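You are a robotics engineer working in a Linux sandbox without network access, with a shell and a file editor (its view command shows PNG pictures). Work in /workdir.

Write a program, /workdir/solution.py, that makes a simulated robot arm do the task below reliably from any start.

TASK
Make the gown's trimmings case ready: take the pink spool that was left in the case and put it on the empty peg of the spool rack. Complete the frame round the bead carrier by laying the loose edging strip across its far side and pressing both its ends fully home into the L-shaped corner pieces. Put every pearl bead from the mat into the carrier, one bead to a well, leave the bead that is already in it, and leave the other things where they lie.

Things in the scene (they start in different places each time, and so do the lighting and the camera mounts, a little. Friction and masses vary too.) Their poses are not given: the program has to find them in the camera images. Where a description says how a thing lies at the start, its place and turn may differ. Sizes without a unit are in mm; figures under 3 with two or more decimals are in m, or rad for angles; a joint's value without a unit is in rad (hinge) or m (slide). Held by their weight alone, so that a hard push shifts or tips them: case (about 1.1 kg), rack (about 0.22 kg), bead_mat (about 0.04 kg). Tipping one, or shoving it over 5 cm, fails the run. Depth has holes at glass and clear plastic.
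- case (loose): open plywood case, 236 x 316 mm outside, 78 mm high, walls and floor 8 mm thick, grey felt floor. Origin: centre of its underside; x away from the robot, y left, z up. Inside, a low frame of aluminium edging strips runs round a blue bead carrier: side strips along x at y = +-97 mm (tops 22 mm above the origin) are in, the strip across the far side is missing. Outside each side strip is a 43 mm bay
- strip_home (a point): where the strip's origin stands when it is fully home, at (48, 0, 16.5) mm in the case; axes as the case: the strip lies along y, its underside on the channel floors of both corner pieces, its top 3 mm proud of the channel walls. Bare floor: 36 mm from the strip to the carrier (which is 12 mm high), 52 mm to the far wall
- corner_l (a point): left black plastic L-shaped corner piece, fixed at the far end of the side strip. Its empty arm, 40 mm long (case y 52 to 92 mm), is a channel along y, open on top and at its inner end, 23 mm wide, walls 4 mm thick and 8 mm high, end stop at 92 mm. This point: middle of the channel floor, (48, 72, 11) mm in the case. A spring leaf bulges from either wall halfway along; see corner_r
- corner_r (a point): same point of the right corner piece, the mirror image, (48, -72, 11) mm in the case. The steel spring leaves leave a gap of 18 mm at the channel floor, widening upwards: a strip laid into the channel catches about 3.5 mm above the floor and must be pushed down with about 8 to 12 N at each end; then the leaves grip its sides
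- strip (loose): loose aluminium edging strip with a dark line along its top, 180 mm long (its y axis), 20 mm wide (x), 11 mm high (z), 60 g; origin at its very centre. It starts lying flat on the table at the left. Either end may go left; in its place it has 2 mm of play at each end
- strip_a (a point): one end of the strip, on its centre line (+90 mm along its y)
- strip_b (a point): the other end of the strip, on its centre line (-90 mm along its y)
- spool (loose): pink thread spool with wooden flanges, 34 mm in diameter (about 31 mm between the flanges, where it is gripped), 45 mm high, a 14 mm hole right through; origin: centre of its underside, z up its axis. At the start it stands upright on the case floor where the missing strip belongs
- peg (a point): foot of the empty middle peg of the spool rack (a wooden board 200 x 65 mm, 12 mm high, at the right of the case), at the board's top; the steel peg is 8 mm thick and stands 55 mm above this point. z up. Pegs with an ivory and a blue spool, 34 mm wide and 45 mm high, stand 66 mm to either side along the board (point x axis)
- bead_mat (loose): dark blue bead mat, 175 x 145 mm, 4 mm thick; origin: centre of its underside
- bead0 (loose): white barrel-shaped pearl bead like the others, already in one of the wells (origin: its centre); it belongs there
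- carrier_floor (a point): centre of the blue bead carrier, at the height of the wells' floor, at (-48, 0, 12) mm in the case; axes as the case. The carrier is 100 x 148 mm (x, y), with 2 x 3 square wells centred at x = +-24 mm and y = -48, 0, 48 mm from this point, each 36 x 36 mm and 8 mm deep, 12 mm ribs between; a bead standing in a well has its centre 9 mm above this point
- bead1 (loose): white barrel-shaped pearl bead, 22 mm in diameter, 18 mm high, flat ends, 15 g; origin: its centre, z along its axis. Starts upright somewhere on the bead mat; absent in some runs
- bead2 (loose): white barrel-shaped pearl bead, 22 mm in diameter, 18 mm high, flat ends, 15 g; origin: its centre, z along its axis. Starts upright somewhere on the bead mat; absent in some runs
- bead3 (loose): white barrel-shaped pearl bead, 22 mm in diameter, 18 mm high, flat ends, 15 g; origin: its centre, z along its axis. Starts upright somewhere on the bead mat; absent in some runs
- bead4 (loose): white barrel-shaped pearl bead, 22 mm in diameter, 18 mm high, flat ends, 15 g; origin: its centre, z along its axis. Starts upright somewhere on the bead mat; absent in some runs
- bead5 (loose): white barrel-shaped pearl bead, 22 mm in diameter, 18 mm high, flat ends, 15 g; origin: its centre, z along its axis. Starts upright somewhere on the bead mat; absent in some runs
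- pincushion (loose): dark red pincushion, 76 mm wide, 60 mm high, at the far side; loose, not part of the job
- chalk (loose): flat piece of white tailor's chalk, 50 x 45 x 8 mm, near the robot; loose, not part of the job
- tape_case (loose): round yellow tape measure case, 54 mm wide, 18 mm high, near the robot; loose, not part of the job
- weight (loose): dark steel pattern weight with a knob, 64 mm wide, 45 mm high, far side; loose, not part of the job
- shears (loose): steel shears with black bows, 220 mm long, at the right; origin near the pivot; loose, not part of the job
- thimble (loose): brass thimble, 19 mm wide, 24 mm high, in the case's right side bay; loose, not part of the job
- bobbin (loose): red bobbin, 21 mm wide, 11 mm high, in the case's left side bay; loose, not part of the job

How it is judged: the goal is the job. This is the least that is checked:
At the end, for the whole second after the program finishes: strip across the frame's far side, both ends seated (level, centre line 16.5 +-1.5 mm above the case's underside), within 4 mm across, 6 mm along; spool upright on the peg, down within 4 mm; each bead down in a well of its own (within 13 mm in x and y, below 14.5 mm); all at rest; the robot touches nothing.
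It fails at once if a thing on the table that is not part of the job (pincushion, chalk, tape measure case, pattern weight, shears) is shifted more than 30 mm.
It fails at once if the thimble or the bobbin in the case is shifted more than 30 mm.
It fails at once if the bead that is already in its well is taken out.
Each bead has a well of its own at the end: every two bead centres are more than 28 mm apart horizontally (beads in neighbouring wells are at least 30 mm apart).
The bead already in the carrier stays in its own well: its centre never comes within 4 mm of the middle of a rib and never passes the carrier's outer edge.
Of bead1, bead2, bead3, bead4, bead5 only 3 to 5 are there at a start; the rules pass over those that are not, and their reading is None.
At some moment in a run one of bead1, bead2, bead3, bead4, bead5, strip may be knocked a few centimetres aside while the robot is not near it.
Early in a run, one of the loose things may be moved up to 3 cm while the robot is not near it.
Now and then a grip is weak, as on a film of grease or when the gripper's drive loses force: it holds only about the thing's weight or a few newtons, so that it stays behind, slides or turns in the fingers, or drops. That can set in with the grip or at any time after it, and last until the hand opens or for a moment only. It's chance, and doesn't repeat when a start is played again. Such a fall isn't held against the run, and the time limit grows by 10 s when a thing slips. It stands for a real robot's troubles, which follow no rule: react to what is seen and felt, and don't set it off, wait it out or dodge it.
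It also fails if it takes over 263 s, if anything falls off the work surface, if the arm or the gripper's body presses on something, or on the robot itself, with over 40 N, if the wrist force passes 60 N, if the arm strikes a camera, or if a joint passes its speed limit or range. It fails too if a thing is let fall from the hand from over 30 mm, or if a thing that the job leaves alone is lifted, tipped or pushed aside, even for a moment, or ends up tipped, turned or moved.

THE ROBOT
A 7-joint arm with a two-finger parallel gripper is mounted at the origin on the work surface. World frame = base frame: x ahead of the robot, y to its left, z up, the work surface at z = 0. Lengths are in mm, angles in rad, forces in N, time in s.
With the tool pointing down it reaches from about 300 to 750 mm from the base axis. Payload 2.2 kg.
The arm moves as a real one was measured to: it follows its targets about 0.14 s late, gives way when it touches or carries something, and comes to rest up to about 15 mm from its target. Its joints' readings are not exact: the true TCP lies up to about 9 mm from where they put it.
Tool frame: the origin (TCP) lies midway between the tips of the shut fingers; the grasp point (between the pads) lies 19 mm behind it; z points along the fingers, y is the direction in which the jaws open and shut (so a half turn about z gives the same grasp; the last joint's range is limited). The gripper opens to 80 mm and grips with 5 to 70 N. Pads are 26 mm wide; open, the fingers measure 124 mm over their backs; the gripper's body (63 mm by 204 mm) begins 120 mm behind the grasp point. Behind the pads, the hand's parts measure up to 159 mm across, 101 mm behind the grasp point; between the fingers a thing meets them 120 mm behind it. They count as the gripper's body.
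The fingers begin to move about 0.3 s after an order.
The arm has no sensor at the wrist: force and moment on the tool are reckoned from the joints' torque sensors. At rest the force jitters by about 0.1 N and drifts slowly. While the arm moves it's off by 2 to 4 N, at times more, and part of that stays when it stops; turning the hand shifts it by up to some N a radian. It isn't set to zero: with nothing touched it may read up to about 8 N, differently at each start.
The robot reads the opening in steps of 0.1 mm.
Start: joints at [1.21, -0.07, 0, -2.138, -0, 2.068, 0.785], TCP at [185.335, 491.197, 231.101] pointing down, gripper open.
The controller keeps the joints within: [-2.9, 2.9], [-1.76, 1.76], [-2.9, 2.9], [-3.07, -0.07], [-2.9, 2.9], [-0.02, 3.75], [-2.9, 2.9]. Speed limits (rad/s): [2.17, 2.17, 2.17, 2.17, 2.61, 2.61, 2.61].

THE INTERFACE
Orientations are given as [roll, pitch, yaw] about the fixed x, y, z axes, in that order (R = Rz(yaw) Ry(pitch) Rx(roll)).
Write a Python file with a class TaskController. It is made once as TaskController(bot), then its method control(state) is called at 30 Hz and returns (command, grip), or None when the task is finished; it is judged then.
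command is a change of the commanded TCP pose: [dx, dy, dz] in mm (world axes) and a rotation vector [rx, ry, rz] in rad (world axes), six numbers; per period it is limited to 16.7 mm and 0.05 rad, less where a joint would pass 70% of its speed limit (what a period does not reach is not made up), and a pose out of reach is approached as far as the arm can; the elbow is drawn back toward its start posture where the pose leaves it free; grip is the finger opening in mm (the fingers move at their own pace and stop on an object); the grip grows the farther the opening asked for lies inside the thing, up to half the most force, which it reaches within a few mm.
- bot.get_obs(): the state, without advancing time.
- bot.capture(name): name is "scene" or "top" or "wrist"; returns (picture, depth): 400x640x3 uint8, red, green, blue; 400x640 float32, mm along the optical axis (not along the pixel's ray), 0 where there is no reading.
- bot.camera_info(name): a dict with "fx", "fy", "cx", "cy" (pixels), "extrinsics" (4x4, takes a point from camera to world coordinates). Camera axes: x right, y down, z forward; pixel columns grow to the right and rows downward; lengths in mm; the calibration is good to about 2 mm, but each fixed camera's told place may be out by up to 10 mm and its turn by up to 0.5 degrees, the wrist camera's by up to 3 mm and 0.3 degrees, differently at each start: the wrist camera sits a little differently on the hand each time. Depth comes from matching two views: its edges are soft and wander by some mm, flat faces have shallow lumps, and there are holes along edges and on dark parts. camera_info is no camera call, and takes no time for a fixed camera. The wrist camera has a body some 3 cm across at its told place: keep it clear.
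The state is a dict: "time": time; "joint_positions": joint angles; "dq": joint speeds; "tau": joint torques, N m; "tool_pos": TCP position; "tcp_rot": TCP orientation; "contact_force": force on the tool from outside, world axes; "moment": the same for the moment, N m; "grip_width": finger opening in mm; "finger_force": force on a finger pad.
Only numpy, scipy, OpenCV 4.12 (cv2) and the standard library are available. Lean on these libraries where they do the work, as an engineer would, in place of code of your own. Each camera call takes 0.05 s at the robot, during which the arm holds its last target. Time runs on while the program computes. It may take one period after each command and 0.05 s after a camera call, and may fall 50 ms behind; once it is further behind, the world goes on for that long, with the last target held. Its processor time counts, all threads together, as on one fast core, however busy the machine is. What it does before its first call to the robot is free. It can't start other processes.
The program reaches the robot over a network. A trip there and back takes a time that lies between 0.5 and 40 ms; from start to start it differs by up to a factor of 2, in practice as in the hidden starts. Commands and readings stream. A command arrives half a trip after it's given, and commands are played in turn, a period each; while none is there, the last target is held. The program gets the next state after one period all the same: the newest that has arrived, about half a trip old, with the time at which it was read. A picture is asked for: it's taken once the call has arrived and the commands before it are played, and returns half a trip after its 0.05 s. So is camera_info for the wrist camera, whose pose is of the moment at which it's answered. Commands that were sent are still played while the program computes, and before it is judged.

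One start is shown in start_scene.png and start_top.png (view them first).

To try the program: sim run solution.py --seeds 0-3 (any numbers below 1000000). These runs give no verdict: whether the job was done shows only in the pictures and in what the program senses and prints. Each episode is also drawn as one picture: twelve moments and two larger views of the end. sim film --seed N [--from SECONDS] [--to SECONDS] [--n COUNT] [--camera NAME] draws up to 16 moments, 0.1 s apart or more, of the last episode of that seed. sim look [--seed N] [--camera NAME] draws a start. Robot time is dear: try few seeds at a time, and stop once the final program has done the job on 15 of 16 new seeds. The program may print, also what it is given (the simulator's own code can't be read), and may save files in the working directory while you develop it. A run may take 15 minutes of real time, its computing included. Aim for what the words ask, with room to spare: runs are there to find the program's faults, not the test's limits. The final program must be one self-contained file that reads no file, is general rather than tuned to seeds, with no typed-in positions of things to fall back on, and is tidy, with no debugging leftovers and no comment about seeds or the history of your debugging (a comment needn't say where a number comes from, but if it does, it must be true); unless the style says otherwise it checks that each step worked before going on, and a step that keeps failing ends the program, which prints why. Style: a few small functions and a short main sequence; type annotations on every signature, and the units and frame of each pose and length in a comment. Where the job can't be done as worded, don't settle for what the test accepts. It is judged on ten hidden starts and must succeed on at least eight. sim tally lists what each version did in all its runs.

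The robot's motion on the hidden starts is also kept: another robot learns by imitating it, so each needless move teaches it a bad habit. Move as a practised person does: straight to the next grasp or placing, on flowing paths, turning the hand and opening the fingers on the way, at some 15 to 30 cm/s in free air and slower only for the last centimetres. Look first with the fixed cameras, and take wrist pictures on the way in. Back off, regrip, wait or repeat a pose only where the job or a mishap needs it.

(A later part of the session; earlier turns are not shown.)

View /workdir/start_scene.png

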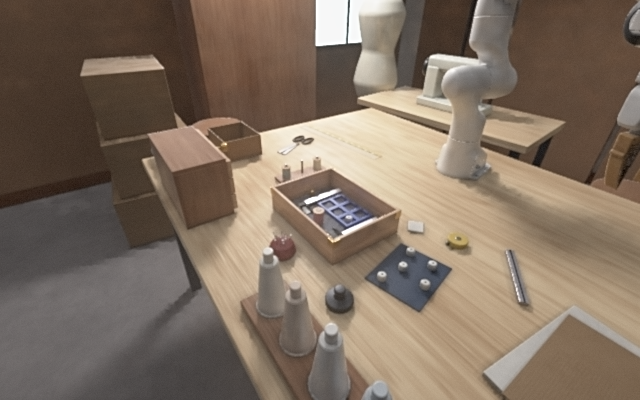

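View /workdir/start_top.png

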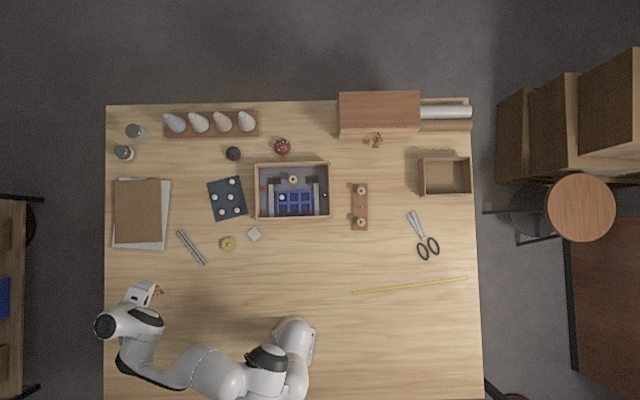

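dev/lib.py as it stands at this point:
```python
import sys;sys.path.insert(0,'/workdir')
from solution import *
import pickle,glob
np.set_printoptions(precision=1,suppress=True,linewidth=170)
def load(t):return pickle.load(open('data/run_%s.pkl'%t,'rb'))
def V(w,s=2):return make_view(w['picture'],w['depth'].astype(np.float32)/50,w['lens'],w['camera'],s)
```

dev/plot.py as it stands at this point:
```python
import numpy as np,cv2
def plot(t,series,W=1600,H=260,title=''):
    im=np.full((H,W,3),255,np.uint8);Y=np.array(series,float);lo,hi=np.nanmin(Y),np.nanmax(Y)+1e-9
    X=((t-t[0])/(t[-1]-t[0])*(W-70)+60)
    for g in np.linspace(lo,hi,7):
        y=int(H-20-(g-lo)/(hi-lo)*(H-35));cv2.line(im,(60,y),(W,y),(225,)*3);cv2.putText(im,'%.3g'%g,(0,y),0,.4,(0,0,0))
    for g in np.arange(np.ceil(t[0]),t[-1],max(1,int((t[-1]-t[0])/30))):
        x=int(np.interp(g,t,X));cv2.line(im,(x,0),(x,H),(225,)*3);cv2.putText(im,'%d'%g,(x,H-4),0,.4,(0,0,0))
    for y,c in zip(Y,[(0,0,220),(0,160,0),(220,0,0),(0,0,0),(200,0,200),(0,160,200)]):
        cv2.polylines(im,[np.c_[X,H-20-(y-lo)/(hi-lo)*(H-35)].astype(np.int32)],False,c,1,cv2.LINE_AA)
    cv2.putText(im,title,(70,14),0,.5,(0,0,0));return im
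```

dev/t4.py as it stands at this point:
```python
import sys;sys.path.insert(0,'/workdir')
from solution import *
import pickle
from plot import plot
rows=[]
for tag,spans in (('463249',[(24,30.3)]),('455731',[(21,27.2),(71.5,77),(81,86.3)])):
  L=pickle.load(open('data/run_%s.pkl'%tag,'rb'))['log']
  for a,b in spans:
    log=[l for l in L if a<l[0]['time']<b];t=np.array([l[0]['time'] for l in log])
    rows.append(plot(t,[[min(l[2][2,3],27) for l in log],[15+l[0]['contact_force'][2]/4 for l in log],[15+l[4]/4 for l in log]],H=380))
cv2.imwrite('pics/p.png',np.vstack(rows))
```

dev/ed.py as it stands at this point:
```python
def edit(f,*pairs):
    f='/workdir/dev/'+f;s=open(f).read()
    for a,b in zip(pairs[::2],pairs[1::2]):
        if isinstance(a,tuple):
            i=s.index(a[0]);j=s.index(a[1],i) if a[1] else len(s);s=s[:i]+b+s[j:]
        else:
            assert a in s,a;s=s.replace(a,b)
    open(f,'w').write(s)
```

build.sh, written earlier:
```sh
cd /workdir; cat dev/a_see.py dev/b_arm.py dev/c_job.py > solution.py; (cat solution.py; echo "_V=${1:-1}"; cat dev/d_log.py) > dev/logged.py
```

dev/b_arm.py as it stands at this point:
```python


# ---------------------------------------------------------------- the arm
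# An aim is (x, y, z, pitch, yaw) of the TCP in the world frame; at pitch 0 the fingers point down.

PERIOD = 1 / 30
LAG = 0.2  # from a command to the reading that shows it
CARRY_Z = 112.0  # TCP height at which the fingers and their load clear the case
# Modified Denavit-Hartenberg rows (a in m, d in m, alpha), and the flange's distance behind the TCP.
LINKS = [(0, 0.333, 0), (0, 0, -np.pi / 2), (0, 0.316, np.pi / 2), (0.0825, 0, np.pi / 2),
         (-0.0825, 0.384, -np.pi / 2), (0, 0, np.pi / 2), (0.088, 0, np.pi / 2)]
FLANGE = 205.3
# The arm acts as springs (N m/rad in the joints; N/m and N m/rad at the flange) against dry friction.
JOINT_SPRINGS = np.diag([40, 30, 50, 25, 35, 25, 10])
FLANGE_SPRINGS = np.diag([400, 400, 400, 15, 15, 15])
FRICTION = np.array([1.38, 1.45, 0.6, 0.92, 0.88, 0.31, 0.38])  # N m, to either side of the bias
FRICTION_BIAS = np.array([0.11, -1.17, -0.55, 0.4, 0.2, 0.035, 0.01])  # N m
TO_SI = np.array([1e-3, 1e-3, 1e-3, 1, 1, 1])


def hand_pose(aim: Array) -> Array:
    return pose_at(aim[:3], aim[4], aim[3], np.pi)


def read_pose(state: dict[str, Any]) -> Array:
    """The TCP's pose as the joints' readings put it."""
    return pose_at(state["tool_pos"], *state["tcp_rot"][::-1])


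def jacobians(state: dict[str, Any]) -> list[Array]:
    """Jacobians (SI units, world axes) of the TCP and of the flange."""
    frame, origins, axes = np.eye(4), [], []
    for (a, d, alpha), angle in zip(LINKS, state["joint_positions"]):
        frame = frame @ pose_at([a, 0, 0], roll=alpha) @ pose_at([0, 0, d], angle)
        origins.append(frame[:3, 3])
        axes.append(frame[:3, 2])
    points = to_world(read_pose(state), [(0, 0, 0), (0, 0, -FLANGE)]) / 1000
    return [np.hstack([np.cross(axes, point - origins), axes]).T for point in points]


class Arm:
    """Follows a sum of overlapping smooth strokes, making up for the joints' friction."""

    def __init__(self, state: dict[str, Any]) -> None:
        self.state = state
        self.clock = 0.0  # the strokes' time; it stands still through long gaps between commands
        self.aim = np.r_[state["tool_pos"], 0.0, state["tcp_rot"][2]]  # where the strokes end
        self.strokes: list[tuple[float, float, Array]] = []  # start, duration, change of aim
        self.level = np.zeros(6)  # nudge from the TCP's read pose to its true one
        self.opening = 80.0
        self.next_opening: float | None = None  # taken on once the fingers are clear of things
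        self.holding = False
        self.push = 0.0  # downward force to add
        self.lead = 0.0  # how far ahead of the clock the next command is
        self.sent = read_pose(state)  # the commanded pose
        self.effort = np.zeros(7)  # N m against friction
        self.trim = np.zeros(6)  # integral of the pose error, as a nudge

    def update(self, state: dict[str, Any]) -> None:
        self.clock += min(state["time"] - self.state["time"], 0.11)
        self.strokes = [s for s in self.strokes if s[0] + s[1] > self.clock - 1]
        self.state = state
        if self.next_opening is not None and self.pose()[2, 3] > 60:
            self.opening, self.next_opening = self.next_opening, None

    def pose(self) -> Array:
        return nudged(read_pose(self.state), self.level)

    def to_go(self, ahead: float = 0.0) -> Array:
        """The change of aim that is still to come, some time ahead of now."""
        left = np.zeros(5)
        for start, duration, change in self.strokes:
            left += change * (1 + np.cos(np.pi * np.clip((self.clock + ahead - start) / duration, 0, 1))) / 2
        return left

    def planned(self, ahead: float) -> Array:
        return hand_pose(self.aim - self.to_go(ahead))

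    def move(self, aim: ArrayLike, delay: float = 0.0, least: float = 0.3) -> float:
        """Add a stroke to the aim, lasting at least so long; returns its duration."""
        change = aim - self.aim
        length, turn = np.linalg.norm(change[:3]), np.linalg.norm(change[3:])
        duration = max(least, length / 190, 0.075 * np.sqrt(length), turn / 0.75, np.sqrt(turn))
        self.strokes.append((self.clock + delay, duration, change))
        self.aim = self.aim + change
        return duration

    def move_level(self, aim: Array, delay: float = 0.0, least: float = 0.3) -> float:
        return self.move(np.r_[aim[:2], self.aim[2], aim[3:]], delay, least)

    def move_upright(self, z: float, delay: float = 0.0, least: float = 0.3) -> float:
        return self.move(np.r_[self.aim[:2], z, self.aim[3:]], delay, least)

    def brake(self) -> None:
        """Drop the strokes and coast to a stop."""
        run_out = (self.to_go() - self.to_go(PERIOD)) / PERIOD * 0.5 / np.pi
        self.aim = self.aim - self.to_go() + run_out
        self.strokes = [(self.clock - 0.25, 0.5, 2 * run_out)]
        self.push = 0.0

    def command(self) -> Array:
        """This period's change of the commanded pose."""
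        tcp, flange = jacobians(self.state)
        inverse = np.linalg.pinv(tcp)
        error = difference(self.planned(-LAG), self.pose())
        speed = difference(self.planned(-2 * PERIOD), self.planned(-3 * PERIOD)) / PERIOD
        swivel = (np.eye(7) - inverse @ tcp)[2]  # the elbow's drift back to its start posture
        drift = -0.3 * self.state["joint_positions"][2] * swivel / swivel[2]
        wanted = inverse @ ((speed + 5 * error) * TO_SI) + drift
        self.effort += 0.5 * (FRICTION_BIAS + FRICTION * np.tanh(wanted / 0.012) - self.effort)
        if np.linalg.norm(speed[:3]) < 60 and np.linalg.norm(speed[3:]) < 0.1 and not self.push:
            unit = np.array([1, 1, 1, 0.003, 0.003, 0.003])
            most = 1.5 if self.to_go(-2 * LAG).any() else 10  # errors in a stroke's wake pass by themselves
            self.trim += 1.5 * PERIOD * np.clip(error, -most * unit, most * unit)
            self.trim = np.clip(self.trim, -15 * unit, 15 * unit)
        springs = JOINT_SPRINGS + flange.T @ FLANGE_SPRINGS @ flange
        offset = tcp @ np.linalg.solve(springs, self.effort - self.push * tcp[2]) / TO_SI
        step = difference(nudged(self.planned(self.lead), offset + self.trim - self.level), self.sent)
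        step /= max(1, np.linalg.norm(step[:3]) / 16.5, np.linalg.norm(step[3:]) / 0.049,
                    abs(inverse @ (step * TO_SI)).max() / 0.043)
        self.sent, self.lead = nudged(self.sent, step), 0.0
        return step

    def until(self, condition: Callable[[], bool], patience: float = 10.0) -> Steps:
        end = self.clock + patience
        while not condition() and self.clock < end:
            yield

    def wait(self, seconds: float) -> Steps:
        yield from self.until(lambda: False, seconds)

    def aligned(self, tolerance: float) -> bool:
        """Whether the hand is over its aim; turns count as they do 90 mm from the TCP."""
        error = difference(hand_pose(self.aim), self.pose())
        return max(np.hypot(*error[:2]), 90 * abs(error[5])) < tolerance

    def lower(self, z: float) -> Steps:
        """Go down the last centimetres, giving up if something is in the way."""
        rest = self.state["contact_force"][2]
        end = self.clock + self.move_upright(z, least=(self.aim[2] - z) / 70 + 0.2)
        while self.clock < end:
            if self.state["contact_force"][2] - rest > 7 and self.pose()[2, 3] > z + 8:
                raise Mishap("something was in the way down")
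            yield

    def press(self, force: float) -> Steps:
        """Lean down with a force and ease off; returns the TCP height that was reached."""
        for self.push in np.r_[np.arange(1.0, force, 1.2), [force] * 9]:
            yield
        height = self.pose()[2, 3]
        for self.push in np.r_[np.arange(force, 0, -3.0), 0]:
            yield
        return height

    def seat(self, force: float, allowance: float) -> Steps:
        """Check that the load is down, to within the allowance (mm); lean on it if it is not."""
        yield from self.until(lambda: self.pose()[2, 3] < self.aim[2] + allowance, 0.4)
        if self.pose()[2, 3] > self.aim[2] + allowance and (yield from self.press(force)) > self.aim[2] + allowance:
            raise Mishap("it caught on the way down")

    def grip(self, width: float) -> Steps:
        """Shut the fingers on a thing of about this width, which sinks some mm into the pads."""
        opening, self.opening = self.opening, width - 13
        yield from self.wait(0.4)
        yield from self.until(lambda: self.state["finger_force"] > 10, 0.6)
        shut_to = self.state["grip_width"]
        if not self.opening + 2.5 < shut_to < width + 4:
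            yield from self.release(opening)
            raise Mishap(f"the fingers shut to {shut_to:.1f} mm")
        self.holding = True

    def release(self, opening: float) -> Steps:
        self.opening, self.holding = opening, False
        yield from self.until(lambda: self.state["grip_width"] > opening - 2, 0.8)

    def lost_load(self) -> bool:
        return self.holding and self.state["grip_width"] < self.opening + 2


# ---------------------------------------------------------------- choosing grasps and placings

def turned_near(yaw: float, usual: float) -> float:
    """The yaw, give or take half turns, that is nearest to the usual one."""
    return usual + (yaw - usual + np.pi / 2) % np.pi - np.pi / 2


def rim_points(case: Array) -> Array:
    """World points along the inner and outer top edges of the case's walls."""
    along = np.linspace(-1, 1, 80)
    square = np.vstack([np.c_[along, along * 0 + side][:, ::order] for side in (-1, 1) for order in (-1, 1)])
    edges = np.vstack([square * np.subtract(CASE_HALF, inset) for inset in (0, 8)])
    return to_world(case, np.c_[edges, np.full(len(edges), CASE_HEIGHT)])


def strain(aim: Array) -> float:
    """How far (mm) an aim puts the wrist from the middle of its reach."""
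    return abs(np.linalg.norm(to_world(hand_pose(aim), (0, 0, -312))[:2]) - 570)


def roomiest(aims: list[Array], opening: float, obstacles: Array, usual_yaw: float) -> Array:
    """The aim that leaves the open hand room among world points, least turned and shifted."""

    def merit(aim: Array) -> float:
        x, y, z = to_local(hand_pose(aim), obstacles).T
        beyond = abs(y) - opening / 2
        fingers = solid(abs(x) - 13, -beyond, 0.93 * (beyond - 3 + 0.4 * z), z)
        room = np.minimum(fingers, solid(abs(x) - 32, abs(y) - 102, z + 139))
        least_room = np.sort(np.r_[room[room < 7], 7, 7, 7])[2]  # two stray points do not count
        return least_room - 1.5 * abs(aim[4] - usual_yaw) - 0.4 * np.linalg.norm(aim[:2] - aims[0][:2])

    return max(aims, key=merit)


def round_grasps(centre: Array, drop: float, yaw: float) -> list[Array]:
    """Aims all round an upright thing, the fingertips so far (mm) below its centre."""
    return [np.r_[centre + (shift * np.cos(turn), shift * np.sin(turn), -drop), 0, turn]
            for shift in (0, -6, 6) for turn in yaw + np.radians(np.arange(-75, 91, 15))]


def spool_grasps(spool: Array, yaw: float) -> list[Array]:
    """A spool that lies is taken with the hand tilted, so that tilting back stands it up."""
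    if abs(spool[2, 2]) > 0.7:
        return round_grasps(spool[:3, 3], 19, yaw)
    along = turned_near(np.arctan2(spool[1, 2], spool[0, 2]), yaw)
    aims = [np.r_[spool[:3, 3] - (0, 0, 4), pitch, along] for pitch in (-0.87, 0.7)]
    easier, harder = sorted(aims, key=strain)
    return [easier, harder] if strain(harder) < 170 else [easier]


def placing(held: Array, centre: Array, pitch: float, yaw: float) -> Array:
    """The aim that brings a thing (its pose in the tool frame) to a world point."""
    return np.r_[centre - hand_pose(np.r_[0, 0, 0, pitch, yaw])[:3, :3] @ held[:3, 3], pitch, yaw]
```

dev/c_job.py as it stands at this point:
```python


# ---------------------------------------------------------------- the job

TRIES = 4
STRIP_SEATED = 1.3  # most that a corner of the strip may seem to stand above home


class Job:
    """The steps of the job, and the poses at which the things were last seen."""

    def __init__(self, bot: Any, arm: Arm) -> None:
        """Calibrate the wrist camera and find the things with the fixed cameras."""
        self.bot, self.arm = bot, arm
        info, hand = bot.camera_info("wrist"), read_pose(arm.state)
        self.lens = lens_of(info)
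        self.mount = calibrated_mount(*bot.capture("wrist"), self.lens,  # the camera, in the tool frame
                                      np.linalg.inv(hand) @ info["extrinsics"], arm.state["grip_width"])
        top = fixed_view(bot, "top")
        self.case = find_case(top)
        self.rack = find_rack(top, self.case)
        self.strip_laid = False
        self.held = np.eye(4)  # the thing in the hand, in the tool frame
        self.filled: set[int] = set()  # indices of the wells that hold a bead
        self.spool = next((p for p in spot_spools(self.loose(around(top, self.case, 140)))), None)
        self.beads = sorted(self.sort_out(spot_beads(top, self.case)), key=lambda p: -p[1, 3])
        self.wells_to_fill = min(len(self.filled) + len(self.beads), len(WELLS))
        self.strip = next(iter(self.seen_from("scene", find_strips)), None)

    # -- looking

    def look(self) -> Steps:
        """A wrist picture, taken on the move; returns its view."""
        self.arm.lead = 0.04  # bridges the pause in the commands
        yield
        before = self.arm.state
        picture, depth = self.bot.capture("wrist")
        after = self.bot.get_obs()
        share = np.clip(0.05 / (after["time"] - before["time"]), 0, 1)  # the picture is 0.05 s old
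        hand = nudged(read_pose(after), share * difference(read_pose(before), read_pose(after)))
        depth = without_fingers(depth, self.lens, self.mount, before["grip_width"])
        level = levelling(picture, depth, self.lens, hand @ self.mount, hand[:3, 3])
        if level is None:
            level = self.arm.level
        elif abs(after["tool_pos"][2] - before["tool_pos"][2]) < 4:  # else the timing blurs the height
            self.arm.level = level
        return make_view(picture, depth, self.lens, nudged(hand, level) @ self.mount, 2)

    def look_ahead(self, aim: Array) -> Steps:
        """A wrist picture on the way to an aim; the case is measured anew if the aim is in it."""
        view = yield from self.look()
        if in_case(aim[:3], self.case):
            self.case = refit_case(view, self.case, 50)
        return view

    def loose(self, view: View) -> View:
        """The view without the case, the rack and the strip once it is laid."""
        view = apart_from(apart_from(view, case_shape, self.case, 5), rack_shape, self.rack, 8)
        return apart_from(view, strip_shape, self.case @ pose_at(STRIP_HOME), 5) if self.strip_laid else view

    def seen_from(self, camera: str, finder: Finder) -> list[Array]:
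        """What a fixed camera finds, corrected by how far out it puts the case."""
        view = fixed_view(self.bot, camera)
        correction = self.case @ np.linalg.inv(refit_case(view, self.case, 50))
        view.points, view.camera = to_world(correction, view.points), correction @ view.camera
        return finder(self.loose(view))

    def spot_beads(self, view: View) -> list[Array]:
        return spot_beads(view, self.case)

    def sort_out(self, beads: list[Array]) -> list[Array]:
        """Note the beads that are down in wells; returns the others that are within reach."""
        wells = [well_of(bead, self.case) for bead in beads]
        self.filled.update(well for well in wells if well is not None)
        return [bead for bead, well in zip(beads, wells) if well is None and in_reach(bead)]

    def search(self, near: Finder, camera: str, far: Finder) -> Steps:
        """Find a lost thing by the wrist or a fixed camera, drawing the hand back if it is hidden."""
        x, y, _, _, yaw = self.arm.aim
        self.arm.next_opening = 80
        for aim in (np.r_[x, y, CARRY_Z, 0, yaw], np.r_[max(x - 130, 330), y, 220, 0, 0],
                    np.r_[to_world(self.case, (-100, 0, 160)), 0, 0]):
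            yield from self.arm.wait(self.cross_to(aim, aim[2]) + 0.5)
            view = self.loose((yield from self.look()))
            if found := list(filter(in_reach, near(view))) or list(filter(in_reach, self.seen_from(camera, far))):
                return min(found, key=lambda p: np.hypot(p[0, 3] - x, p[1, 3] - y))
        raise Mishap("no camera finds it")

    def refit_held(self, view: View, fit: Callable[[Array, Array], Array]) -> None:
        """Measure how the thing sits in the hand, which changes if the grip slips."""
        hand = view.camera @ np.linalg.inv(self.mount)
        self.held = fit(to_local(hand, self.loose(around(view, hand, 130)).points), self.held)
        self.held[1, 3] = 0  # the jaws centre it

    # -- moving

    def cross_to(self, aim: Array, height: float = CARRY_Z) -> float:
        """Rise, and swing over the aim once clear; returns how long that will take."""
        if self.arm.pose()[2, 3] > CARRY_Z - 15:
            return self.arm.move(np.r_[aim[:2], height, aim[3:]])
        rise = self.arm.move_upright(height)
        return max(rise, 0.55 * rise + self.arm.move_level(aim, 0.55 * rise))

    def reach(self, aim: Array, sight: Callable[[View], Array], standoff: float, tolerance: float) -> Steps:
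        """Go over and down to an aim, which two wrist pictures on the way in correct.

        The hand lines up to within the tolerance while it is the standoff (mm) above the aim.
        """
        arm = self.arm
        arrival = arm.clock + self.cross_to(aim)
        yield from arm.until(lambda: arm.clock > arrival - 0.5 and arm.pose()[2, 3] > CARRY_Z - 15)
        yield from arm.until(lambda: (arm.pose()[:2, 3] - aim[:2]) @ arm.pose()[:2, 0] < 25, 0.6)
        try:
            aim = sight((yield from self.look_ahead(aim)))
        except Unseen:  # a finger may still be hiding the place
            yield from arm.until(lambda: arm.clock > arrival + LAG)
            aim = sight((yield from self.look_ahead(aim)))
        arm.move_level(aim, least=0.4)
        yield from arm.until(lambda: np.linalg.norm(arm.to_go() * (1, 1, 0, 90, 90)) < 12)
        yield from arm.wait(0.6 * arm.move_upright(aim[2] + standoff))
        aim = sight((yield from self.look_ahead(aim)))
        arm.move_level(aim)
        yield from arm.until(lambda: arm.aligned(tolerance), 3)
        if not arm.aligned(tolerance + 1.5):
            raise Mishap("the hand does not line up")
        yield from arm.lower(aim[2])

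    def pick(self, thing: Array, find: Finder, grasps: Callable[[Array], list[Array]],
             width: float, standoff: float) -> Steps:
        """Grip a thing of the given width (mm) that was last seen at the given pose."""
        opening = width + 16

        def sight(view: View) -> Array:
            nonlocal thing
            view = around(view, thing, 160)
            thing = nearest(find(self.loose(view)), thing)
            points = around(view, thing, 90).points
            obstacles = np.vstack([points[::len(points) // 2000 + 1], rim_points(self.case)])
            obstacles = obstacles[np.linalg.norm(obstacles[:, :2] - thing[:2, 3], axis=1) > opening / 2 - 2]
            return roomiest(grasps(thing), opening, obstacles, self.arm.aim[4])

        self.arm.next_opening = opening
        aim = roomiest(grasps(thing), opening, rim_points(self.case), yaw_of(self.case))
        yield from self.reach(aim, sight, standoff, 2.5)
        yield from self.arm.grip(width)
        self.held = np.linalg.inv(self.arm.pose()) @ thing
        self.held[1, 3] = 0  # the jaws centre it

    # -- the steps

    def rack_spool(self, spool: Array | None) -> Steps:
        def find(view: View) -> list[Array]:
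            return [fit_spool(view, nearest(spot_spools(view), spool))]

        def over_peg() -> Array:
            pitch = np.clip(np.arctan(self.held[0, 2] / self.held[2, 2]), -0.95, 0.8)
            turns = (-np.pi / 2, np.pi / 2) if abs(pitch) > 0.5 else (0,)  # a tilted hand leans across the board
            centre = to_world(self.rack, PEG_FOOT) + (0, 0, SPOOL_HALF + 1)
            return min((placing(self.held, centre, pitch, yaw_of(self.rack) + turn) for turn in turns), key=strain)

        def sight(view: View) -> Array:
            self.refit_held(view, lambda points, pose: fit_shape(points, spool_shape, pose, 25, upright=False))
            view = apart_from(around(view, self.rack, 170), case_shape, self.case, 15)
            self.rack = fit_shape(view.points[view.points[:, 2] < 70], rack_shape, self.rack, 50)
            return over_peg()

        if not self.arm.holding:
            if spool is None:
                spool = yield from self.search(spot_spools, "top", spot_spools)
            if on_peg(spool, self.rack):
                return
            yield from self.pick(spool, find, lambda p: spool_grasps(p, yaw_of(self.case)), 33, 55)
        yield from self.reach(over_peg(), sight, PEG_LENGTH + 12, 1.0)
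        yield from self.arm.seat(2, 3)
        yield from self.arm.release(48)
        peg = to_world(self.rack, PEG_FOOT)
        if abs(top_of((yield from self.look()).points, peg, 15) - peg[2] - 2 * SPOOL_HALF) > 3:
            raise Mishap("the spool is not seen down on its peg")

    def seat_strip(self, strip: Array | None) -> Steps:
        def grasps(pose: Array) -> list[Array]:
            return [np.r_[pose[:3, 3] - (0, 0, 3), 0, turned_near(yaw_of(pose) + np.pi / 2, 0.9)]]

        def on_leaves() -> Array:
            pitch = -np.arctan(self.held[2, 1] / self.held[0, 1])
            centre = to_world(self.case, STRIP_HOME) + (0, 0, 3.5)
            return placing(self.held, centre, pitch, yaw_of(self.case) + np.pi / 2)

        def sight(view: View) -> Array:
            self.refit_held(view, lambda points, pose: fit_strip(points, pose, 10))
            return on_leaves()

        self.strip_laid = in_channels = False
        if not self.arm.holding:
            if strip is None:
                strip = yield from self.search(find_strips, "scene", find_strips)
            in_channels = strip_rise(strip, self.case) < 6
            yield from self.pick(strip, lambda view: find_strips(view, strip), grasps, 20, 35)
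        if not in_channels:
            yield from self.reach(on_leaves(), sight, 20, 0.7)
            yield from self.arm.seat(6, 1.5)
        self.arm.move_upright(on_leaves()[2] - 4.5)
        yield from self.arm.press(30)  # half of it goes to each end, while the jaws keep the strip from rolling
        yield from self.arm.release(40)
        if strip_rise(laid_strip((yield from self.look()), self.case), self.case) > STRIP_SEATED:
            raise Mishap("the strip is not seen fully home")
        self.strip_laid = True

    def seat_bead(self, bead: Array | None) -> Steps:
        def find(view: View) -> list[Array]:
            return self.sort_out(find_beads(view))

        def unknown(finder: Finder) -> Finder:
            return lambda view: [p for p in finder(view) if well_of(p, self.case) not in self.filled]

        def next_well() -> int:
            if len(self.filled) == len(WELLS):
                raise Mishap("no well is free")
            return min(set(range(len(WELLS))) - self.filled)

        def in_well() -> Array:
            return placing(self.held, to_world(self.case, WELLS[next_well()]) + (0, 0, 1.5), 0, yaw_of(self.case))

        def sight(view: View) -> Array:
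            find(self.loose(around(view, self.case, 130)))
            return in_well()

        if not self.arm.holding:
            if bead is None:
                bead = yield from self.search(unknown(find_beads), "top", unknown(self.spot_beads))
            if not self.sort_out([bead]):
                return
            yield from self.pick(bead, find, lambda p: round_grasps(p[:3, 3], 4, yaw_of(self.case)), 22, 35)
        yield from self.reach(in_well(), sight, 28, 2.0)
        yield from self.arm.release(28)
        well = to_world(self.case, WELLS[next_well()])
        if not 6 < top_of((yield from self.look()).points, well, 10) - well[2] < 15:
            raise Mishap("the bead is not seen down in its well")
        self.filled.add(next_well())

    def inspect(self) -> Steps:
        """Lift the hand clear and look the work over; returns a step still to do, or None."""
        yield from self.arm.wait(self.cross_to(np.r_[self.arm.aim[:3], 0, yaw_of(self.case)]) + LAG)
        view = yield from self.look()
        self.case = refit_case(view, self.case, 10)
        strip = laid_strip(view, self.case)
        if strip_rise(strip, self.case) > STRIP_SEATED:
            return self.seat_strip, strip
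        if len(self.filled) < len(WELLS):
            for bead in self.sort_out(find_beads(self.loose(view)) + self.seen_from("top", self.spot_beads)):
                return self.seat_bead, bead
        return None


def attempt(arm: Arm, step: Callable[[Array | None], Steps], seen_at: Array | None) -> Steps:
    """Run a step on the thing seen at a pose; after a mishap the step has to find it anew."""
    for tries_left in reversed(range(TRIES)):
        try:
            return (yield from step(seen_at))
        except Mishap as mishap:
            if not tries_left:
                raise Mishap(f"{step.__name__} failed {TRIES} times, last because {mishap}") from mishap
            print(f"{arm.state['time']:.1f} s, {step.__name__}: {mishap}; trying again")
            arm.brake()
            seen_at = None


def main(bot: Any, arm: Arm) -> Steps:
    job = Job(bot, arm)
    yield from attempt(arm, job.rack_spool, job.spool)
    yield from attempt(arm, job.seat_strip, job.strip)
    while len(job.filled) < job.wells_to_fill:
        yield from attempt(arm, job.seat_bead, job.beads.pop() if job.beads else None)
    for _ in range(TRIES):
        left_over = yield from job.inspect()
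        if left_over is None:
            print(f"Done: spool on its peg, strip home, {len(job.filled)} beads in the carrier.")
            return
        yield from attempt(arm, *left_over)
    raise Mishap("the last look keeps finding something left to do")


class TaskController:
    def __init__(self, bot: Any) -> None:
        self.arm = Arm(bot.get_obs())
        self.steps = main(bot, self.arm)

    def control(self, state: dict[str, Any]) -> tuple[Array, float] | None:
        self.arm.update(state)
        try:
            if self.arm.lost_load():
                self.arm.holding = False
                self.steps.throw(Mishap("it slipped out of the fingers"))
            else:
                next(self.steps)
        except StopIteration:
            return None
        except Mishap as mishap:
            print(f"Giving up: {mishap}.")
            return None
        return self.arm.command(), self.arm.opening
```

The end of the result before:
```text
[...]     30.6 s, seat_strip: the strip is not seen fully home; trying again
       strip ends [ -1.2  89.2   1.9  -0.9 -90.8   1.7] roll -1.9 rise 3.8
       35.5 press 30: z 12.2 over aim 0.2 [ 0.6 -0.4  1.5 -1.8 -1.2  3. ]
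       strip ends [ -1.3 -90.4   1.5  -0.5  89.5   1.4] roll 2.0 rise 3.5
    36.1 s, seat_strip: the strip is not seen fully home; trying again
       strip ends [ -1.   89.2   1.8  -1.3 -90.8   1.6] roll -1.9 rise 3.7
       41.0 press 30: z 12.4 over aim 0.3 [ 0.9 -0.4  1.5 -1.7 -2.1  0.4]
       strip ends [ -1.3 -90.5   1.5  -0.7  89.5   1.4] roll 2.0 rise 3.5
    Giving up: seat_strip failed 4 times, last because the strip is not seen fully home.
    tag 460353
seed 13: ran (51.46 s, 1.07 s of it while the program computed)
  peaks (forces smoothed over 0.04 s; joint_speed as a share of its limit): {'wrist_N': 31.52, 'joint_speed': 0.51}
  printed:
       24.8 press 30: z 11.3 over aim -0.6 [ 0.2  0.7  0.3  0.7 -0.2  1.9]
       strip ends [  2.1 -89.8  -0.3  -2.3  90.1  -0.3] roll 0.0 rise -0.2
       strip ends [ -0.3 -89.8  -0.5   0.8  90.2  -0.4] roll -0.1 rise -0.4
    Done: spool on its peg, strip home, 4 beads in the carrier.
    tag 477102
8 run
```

```bash
cd /workdir; cat > dev/t4.py <<'E'
from lib import *
from plot import plot
rows=[]
for tag,spans in (('460353',[(18,25.3),(27.5,31)]),('455771',[(23,27.5)])):
  L=load(tag)['log']
  for a,b in spans:
    log=[l for l in L if a<l[0]['time']<b];t=np.array([l[0]['time'] for l in log])
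    rows.append(plot(t,[[min(l[2][2,3],36) for l in log],[l[0]['contact_force'][2] for l in log],[l[4] for l in log],[l[0]['finger_force'] for l in log],[min(l[0]['grip_width'],36) for l in log]],H=380,title='z red, Fz green, push blue, finger force black, width magenta'))
cv2.imwrite('pics/p.png',np.vstack(rows))
E
python3 dev/t4.py
```

View /workdir/pics/p.png

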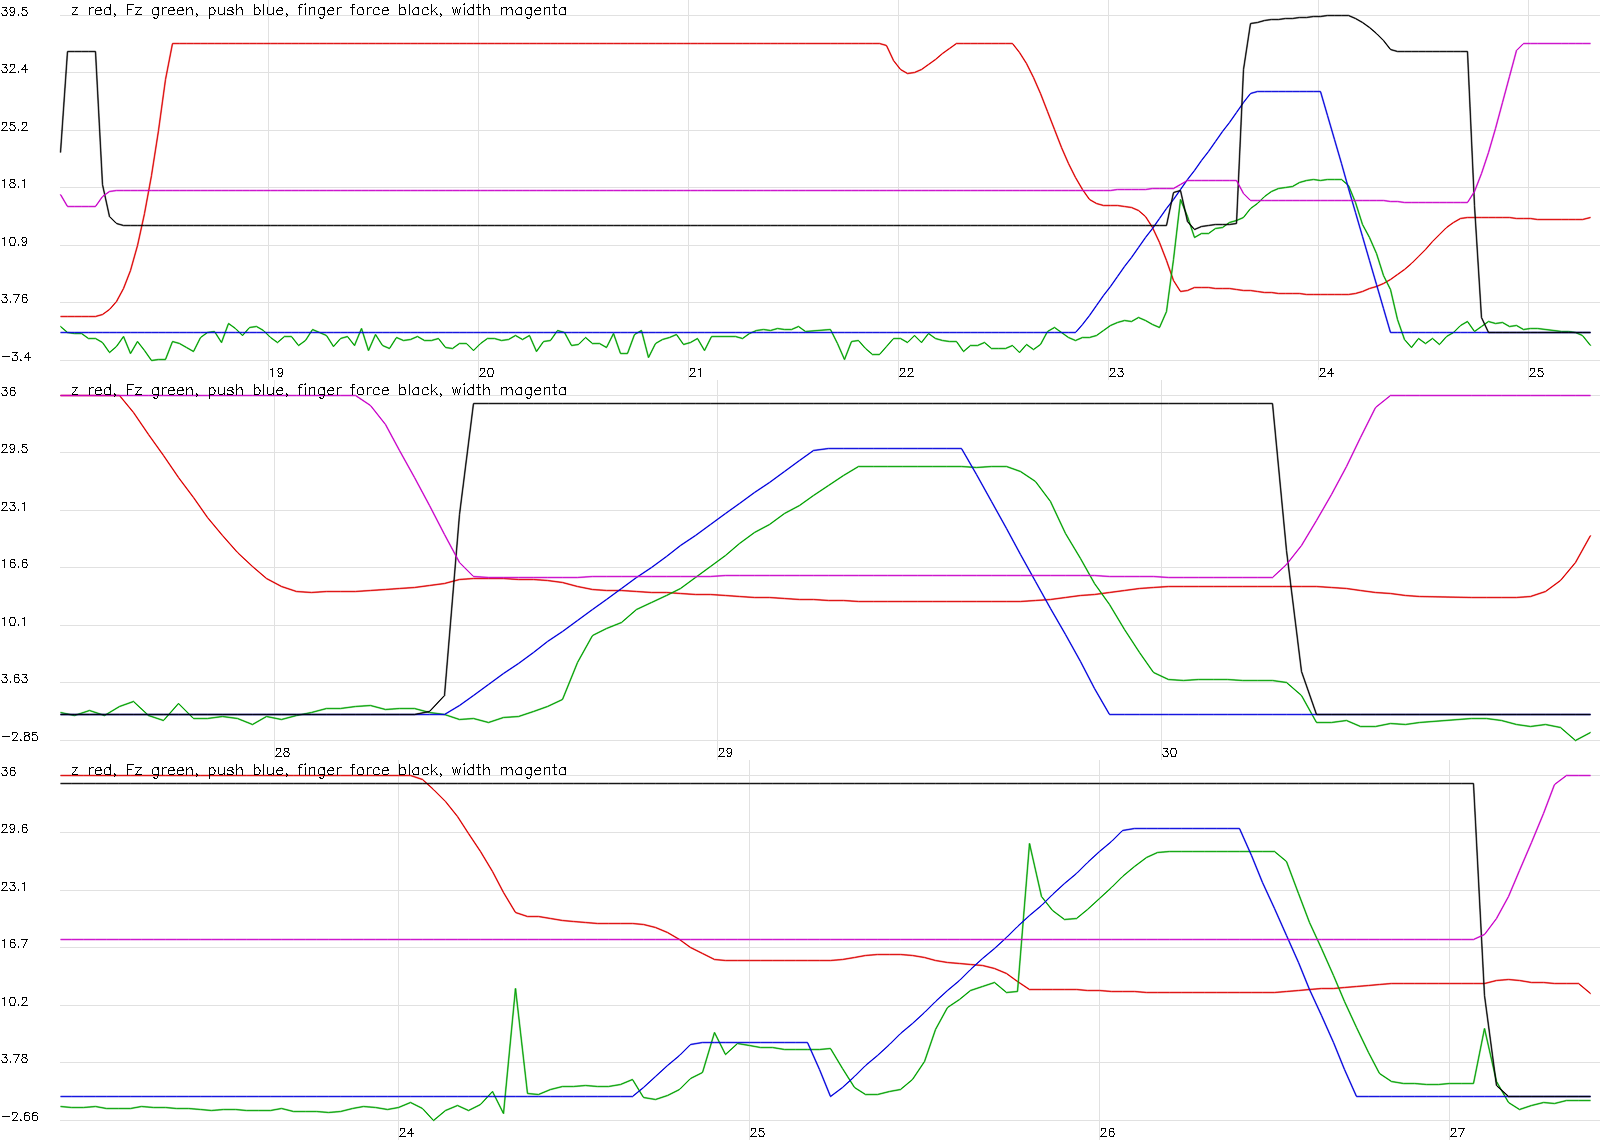

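```bash
cd /workdir; python3 - <<'E'
import sys;sys.path.insert(0,'dev')
from lib import *
L=load(455771)
for l in L['log']:
    if 24.1<l[0]['time']<25.1:print('%.2f'%l[0]['time'],difference(l[2],l[1])*[1,1,1,1e3,1e3,1e3],end=';') if int(l[0]['time']*30)%3==0 else 0
print()
for w in L['views'][7:9]:print(w['aim2']*[1,1,1,1e3,1e3],w['held2'][:3,3])
E
cd dev; python3 - <<'E'
from ed import edit
edit('b_arm.py',
'least=(self.aim[2] - z) / 70 + 0.2)','least=max((self.aim[2] - z) / 70 + 0.2, 0.6))',
('    def press(','    def seat('),'''    def press(self, force: float) -> Steps:
        """Lean down with a force and ease off, early if the hand sinks past its aim.

        Returns the TCP height that was reached.
        """
        for push in np.r_[np.arange(1.0, force, 1.2), [force] * 9]:
            if self.pose()[2, 3] < self.aim[2] - 2.5:
                break
            self.push = push
            yield
        height = self.pose()[2, 3]
        while self.push:
            self.push = max(self.push - 3, 0.0)
            yield
        return height

''')
edit('c_job.py',
('        if level is None:','        return make_view'),'''        if level is None:
            level = self.arm.level
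        self.arm.level[3:] = level[3:]
        if abs(after["tool_pos"][2] - before["tool_pos"][2]) < 4:  # else the timing blurs the height
            self.arm.level[2] = level[2]
''',
'which two wrist pictures','which wrist pictures',
'''        arm.move_level(aim)
        yield from arm.until(lambda: arm.aligned''','''        arm.move_level(aim)
        if tolerance < 1:  # a tight fit needs a picture from close by
            yield from arm.until(lambda: arm.pose()[2, 3] < arm.aim[2] + 10, 1)
            aim = sight((yield from self.look_ahead(aim)))
            arm.move_level(aim)
        yield from arm.until(lambda: arm.aligned''',
('        self.strip_laid = in_channels','        self.arm.move_upright(on_leaves'),'''        self.strip_laid = flat_in_channels = False
        if not self.arm.holding:
            if strip is None:
                strip = yield from self.search(find_strips, "scene", find_strips)
            flat_in_channels = strip_rise(strip, self.case) < 6 and abs(strip[2, 0]) < 0.1
            yield from self.pick(strip, lambda view: find_strips(view, strip), grasps, 20, 35)
        if not flat_in_channels:
            yield from self.reach(on_leaves(), sight, 16, 0.6)
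            yield from self.arm.seat(6, 1.5)
            if self.arm.state["finger_force"] < 25:
                print("the grip on the strip is too weak to press with; gripping again")
                yield from self.arm.release(30)
                yield from self.arm.grip(20)
''',
'(0, 0, 3), 0, turned','(0, 0, 3.5), 0, turned')
E
cat > roll.py <<'E'

def main(bot,arm):
    job=Job(bot,arm)
    yield from attempt(arm,job.rack_spool,job.spool)
    P=Arm.press
    def fake(self,f):
        if f<20:return (yield from P(self,f))
        Arm.press=P;self.move_upright(self.aim[2]+4.5);yield from self.release(30);yield from self.wait(self.move_upright(45));self.opening=0
        for y in(-60,60):
            a=np.r_[to_world(job.case,(43,y,22)),self.aim[3:]];yield from self.wait(self.move_level(a)+.3);yield from self.lower(22);yield from P(self,18);yield from self.wait(self.move_upright(45))
        raise Mishap('rolled on purpose')
    Arm.press=fake
    yield from attempt(arm,job.seat_strip,job.strip)
E
cd ..; sh dev/build.sh 1; cat dev/logged.py dev/roll.py > dev/rolltest.py; sim run dev/rolltest.py --seeds 9
```

```text
24.13 [-0.7  0.4  0.4  0.6  2.5 -1.3];24.20 [-0.9  0.3  0.6  0.8  3.3 -1.4];24.23 [-1.   0.3  0.6  0.8  3.5 -1.4];24.30 [-1.1  0.3  0.3  0.9  4.  -1.5];24.33 [-1.1  0.2  0.   1.   4.1 -1.6];24.40 [-0.6  0.1  2.5  0.6  2.4 -1.6];24.43 [-0.5  0.   3.2  0.5  2.1 -1.7];24.50 [-0.4  0.   3.4  0.5  1.9 -1.7];24.53 [-0.4  0.   3.3  0.5  1.9 -1.7];24.60 [-0.4  0.   3.2  0.5  1.8 -1.7];24.63 [-0.3  0.   3.2  0.5  1.7 -1.7];24.70 [-0.2 -0.   3.1  0.3  1.1 -1.3];24.73 [-0.  -0.   2.8  0.3  0.6 -0.8];24.80 [-0.2 -0.   1.4  0.3  1.1 -0.5];24.83 [-0.  -0.1  0.5  0.2  0.5 -0.5];24.90 [ 0.9 -0.2 -0.8 -0.3 -2.5 -0.5];24.93 [ 0.9 -0.2 -0.9 -0.3 -2.5 -0.5];25.00 [ 0.9 -0.2 -0.9 -0.3 -2.5 -0.5];25.03 [ 0.9 -0.2 -0.9 -0.3 -2.5 -0.5];
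[ 664.  -128.8   16.1   -4.3 1676.5] [-1.3  0.  -3.9]
[ 664.  -129.7   16.1   -3.8 1677.5] [-1.3  0.  -3.9]
seed 9: ran (58.74 s, 1.69 s of it while the program computed)
  peaks (forces smoothed over 0.04 s; joint_speed as a share of its limit): {'wrist_N': 30.61, 'joint_speed': 0.52}
  printed:
    4.6 0 pick [ 687.5 -127.2   11.9    0.  -150.3] held [0. 0. 0.] lev [-1.5  8.1  9.9] 24ms
    5.3 1 pick [ 686.8 -127.    11.9    0.  -149.7] held [0. 0. 0.] lev [-1.5  9.5  8.3] 20ms
       down 6.4 [-0.7 -0.1  2.3 -3.1  1.5  1.7]
    8.7 2 rack_spool [ 548.2 -397.9   15.5    3.3   62.9] held [  0.7   0.  -20. ] lev [-1.5 11.2  6.4] 24ms
    9.2 3 rack_spool [ 547.9 -397.4   15.5    0.6   58.7] held [  0.7   0.  -20. ] lev [-1.5 11.3  5.7] 20ms
       down 10.7 [0.3 0.7 2.8 0.6 0.5 1.8]
    15.6 5 pick [ 489.   413.1    2.     0.  -648.7] held [  0.7   0.  -20. ] lev [-1.1  2.3 12.6] 68ms
    16.2 6 pick [ 487.8  413.4    2.     0.  -658.8] held [  0.7   0.  -20. ] lev [-1.1  1.5 12.1] 64ms
       down 17.5 [ 1.1 -0.7  8.4 -0.8 -4.7 -2.5]
    21.6 7 seat_strip [ 664.2 -129.7   19.5    8.5 1677.4] held [-0.4  0.  -0.5] lev [-1.3  5.3  8.3] 16ms
    22.0 8 seat_strip [ 664.2 -130.3   19.5    8.6 1677.1] held [-0.8  0.  -0.5] lev [-1.3  4.7  7.9] 12ms
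    22.3 9 seat_strip [ 664.7 -130.2   19.5    9.3 1676.3] held [-1.1  0.  -0.5] lev [-1.3  5.2  7.4] 16ms
       down 23.4 [-0.5 -0.1  3.6  0.3  1.3  0.3]
       26.9 press 18: z 22.0 over aim -0.0 [ 0.2  1.3  1.4 -0.8  1.1  3.7]
       30.0 press 18: z 21.6 over aim -0.4 [ 0.2  0.3  0.9  2.1 -0.9 -1.9]
    30.3 s, seat_strip: rolled on purpose; trying again
       strip ends [  1.  -89.9   2.1  -1.   90.1   2. ] roll 1.8 rise 3.9
    32.2 11 pick [ 664.1 -131.8   14.9    0.  1677. ] held [-1.1  0.  -0.5] lev [-1.4  5.2  8.1] 65ms
    32.7 12 pick [ 664.1 -131.7   14.9    0.  1674.1] held [-1.1  0.  -0.5] lev [-1.4  5.2  7.8] 60ms
       down 33.4 [ 0.1  0.6  3.9 -1.9  1.1  6.3]
    34.8 13 seat_strip [ 664.1 -131.6   15.5    2.7 1676.8] held [ 0.7  0.  -4.5] lev [-1.4  5.4  7.8] 16ms
    35.2 14 seat_strip [ 664.4 -131.8   15.6    3.5 1677.7] held [ 0.5  0.  -4.4] lev [-1.4  5.   8. ] 15ms
    35.5 15 seat_strip [ 664.8 -131.1   15.6    3.2 1676.4] held [ 0.1  0.  -4.4] lev [-1.4  5.3  6.8] 12ms
       down 37.6 [-1.  -0.2  3.9  1.4  2.4 -0.2]
       39.1 press 30: z 12.3 over aim 1.2 [ 0.3  0.2  2.6  1.2 -0.8  0.6]
       strip ends [  0.3 -90.1   1.6  -0.8  89.9   1.5] roll 2.0 rise 3.6
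    39.8 s, seat_strip: the strip is not seen fully home; trying again
       strip ends [ -0.9 -89.9   1.9  -0.9  90.1   1.9] roll 2.0 rise 3.9
    41.3 18 pick [ 663.9 -130.6   14.9    0.  1675.7] held [ 0.1  0.  -4.4] lev [-1.5  5.6  8.1] 75ms
    41.8 19 pick [ 663.9 -130.6   14.9    0.  1685.1] held [ 0.1  0.  -4.4] lev [-1.5  5.4  8. ] 69ms
       down 42.5 [ 0.1  0.1  3.3 -2.3  1.5 -3.3]
    43.9 20 seat_strip [ 664.1 -130.4   15.3    3.6 1677.7] held [-0.5  0.  -4.7] lev [-1.5  5.3  7.7] 16ms
    44.4 21 seat_strip [ 664.3 -131.4   15.4    3.6 1677.5] held [ 0.1  0.  -4.6] lev [-1.5  4.9  8.1] 12ms
    44.7 22 seat_strip [ 664.7 -130.3   15.4    4.1 1675.8] held [-0.9  0.  -4.6] lev [-1.5  5.3  6.2] 12ms
       down 45.6 [-0.2 -0.6  3.9  1.3  0.5  0.1]
       47.1 press 30: z 12.1 over aim 1.2 [ 0.4 -0.5  2.6  0.5 -1.1  0.9]
       strip ends [  0.4 -90.1   1.6  -0.6  89.9   1.6] roll 2.0 rise 3.6
    47.8 s, seat_strip: the strip is not seen fully home; trying again
       strip ends [ -1.1 -90.3   1.8  -0.8  89.7   1.9] roll 2.0 rise 3.9
    49.2 25 pick [ 663.9 -132.3   14.8    0.  1676.5] held [-0.9  0.  -4.6] lev [-1.5  5.6  8.2] 68ms
    49.7 26 pick [ 664.1 -131.6   14.9    0.  1675. ] held [-0.9  0.  -4.6] lev [-1.5  5.1  7.8] 79ms
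       down 50.5 [-0.3 -0.8  3.1 -3.1  1.4  1.7]
    51.9 27 seat_strip [ 664.1 -132.4   15.1    3.4 1677.4] held [ 1.6  0.  -4.9] lev [-1.5  5.5  7.7] 12ms
    52.3 28 seat_strip [ 664.5 -133.    15.1    2.7 1677.4] held [ 1.7  0.  -4.9] lev [-1.5  5.   8.1] 15ms
    52.6 29 seat_strip [ 664.9 -132.6   15.1    2.5 1675.6] held [ 1.3  0.  -4.9] lev [-1.5  5.2  7.3] 12ms
       down 55.1 [-0.7  0.5  4.3  1.   2.8  0.2]
       56.6 press 30: z 11.8 over aim 1.2 [ 0.3  0.2  2.6  0.2 -0.2  0.2]
       strip ends [  0.3 -90.4   1.6  -0.6  89.6   1.5] roll 2.0 rise 3.7
    Giving up: seat_strip failed 4 times, last because the strip is not seen fully home.
    tag 455771
seed 9 drawn, picture: /workdir/pics/film_49_9.png
1 run
```

```bash
cd /workdir/dev; python3 - <<'E'
from ed import edit
edit('c_job.py',
('    def seat_strip','    def seat_bead'),'''    def seat_strip(self, strip: Array | None) -> Steps:
        self.strip_laid = False
        if strip is None and not self.arm.holding:
            strip = yield from self.search(find_strips, "scene", find_strips)
        if strip is None or strip_rise(strip, self.case) > 6:
            yield from self.lay_strip(strip)
            yield from self.press_strip()
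        elif abs(strip[2, 0]) > 0.06:
            yield from self.unroll_strip(strip)
        else:
            yield from self.pick_strip(strip)
            yield from self.press_strip()
        yield from self.arm.release(40)
        if strip_rise(laid_strip((yield from self.look()), self.case), self.case) > STRIP_SEATED:
            raise Mishap("the strip is not seen fully home")
        self.strip_laid = True

    def pick_strip(self, strip: Array) -> Steps:
        yield from self.pick(strip, lambda view: find_strips(view, strip), strip_grasps, width=20, standoff=35)

    def lay_strip(self, strip: Array | None) -> Steps:
        """Bring the strip down onto the spring leaves, and end with a firm grip on it."""

        def sight(view: View) -> Array:
            self.refit_held(view, lambda points, pose: fit_strip(points, pose, 10))
            return strip_placing(self.held, self.case, LEAF_CATCH)

        if not self.arm.holding:
            yield from self.pick_strip(strip)
        yield from self.reach(strip_placing(self.held, self.case, LEAF_CATCH), sight, standoff=16, tolerance=0.6)
        yield from self.arm.seat(force=6, allowance=1.5)
        if self.arm.state["finger_force"] < 25 or self.held[2, 3] > -1.5:
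            print("the grip on the strip is too weak or too shallow to press with; gripping again")
            yield from self.arm.release(30)
            self.held[2, 3] = -STRIP_DROP
            self.arm.move(strip_placing(self.held, self.case, LEAF_CATCH))
            yield from self.arm.grip(20)

    def press_strip(self) -> Steps:
        """Press the gripped strip home: each end takes half the force, and the jaws keep it flat."""
        self.arm.move_upright(strip_placing(self.held, self.case, -1)[2])
        yield from self.arm.press(STRIP_PUSH)

    def unroll_strip(self, strip: Array) -> Steps:
        """With the shut fingertips, press down a long edge that is still caught on the leaves."""
        edge = to_world(self.case, np.add(STRIP_HOME, (-7 * np.sign(strip[:3, 2] @ self.case[:3, 0]), 0, 5.5)))
        aim = np.r_[edge, 0, yaw_of(self.case) + np.pi / 2]
        self.arm.next_opening = 0
        yield from self.reach(aim, lambda view: aim, standoff=20, tolerance=1.0)
        yield from self.arm.press(STRIP_PUSH)
        self.arm.move_upright(edge[2] + 15)

''',
'STRIP_SEATED = 1.3','''LEAF_CATCH = 3.5  # how far above home the spring leaves catch the strip
STRIP_PUSH = 30.0  # N; each end needs up to 12
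STRIP_SEATED = 1.3''',
'''            view = self.loose((yield from self.look()))
''','''            view = self.loose((yield from self.look_ahead(aim)))
''')
edit('b_arm.py','def placing(','''def strip_grasps(strip: Array) -> list[Array]:
    """Across its middle, turned the way that leaves the last joint room to reach the frame."""
    return [np.r_[strip[:3, 3] - (0, 0, STRIP_DROP), 0, turned_near(yaw_of(strip) + np.pi / 2, 0.9)]]


def placing(''',
'CARRY_Z = 112.0','STRIP_DROP = 3.5  # how far below its centre line the fingertips grip the strip\nCARRY_Z = 112.0')
open('b_arm.py','a').write('''

def strip_placing(held: Array, case: Array, rise: float) -> Array:
    """The aim that holds the strip (its pose in the tool frame) level, so far (mm) above home."""
    centre = to_world(case, STRIP_HOME) + (0, 0, rise)
    return placing(held, centre, -np.arctan(held[2, 1] / held[0, 1]), yaw_of(case) + np.pi / 2)
''')
E
cd ..; sh dev/build.sh 0; cat dev/logged.py dev/roll.py > dev/rolltest.py; sim run dev/rolltest.py --seeds 9; sed -i 's/(43,y,22)/(54,y,22)/' dev/rolltest.py;  sim run dev/rolltest.py --seeds 11
```

```text
seed 9: ran (38.69 s, 1.02 s of it while the program computed)
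  peaks (forces smoothed over 0.04 s; joint_speed as a share of its limit): {'wrist_N': 29.5, 'joint_speed': 0.52}
  printed:
       28.6 press 18: z 23.3 over aim 1.3 [-0.2  0.1  2.1 -1.3  1.5  4.3]
       31.7 press 18: z 23.0 over aim 1.0 [ 0.1 -0.3  1.8  1.5 -0.6 -2.1]
    32.0 s, seat_strip: rolled on purpose; trying again
       strip ends [ -0.2 -89.    1.8  -0.1  91.    2. ] roll 1.9 rise 3.9
       36.4 press 30: z 21.7 over aim -0.3 [ 0.2  0.4  1.3 -1.7 -0.1  3.5]
       strip ends [  2.2 -89.8  -0.1  -1.6  90.1  -0.2] roll -0.1 rise 0.0
    tag 455771
seed 9 drawn, picture: /workdir/pics/film_50_9.png
1 run
seed 11: ran (33.87 s, 1.1 s of it while the program computed)
  peaks (forces smoothed over 0.04 s; joint_speed as a share of its limit): {'wrist_N': 26.28, 'joint_speed': 0.29}
  printed:
       23.7 press 18: z 21.8 over aim -0.2 [ 0.7  1.2  0.5  0.2 -1.   3.4]
       26.8 press 18: z 22.0 over aim -0.0 [ 0.3  0.3  0.7  1.  -0.1 -1.1]
    27.2 s, seat_strip: rolled on purpose; trying again
       strip ends [ -0.1  89.5   2.2   1.1 -90.5   1.7] roll 2.1 rise 4.2
       31.6 press 30: z 19.7 over aim -2.3 [-2.   0.6 -0.7 -0.7  5.9  0.5]
       strip ends [  1.1 -90.3  -0.1  -1.1  89.7  -0.2] roll 0.1 rise 0.0
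    tag 447653
seed 11 drawn, picture: /workdir/pics/film_51_11.png
1 run
```

```bash
cd /workdir; cat > dev/drop.py <<'E'

_c2=TaskController.control;_D=dict(n=0,was=False,t=0,end=-1)
def c2(self,st):
    r=_c2(self,st);a=self.arm
    if r is None:return r
    if a.holding and not _D['was']:
        _D['n']+=1;rng=np.random.default_rng(int(self.tag)+_D['n'])
        _D['t']=st['time']+(rng.uniform(.2,1.2) if _D['n']==1 else rng.uniform(.6,2.2)) if _D['n'] in _WHICH else 1e9
    _D['was']=a.holding
    if _D['n'] and _D['t']<st['time']<_D['t']+.25:return r[0],st['grip_width']+10
    return r
TaskController.control=c2
E
(cat dev/logged.py; echo "_WHICH=(1,3,5,7,9)"; cat dev/drop.py) > dev/droptest.py; sim run dev/droptest.py --seeds 14-16 | grep -v 'press 30'
```

```text
seed 14: ran (105.01 s, 2.06 s of it while the program computed)
  peaks (forces smoothed over 0.04 s; joint_speed as a share of its limit): {'wrist_N': 33.3, 'joint_speed': 0.52}
  printed:
    7.3 s, rack_spool: it slipped out of the fingers; trying again
    22.4 s, seat_strip: it slipped out of the fingers; trying again
       strip ends [  0.4 -89.8  -0.2  -0.   90.2  -0.3] roll -0.0 rise -0.1
    39.0 s, seat_bead: it slipped out of the fingers; trying again
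    52.3 s, seat_bead: it slipped out of the fingers; trying again
    66.1 s, seat_bead: it slipped out of the fingers; trying again
    69.2 s, seat_bead: it slipped out of the fingers; trying again
       strip ends [ -2.9 -90.7   3.4  -3.   89.3   3.7] roll -4.9 rise 8.6
       strip ends [ -2.9 -90.7   3.4  -3.   89.3   3.7] roll -4.9 rise 8.6
       strip ends [  0.6 -90.4   1.5   0.7  89.6   1.4] roll -2.0 rise 3.5
    92.8 s, seat_strip: the strip is not seen fully home; trying again
       strip ends [ -0.1 -90.9   2.    1.2  89.1   1.6] roll -2.0 rise 3.9
    97.1 s, seat_strip: the strip is not seen fully home; trying again
    99.5 s, seat_strip: something was in the way down; trying again
    Giving up: seat_strip failed 4 times, last because the fingers shut to 7.9 mm.
    tag 473440
seed 15: ran (30.78 s, 0.83 s of it while the program computed)
  peaks (forces smoothed over 0.04 s; joint_speed as a share of its limit): {'wrist_N': 1.73, 'joint_speed': 0.71}
  printed:
    8.4 s, rack_spool: it slipped out of the fingers; trying again
    22.9 s, rack_spool: the hand does not line up; trying again
    26.2 s, rack_spool: the hand does not line up; trying again
    Giving up: rack_spool failed 4 times, last because the hand does not line up.
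    tag 452486
seed 16: ran (15.95 s, 0.96 s of it while the program computed)
  peaks (forces smoothed over 0.04 s; joint_speed as a share of its limit): {'wrist_N': 1.58, 'joint_speed': 0.34}
  printed:
    8.4 s, rack_spool: it slipped out of the fingers; trying again
    11.6 s, rack_spool: what looked like the spool has another shape; trying again
    13.1 s, rack_spool: what looked like the spool has another shape; trying again
    Giving up: rack_spool failed 4 times, last because what looked like the spool has another shape.
    tag 450848
seed 14 drawn, picture: /workdir/pics/film_54_14.png
seed 15 drawn, picture: /workdir/pics/film_54_15.png
seed 16 drawn, picture: /workdir/pics/film_54_16.png
3 run
```

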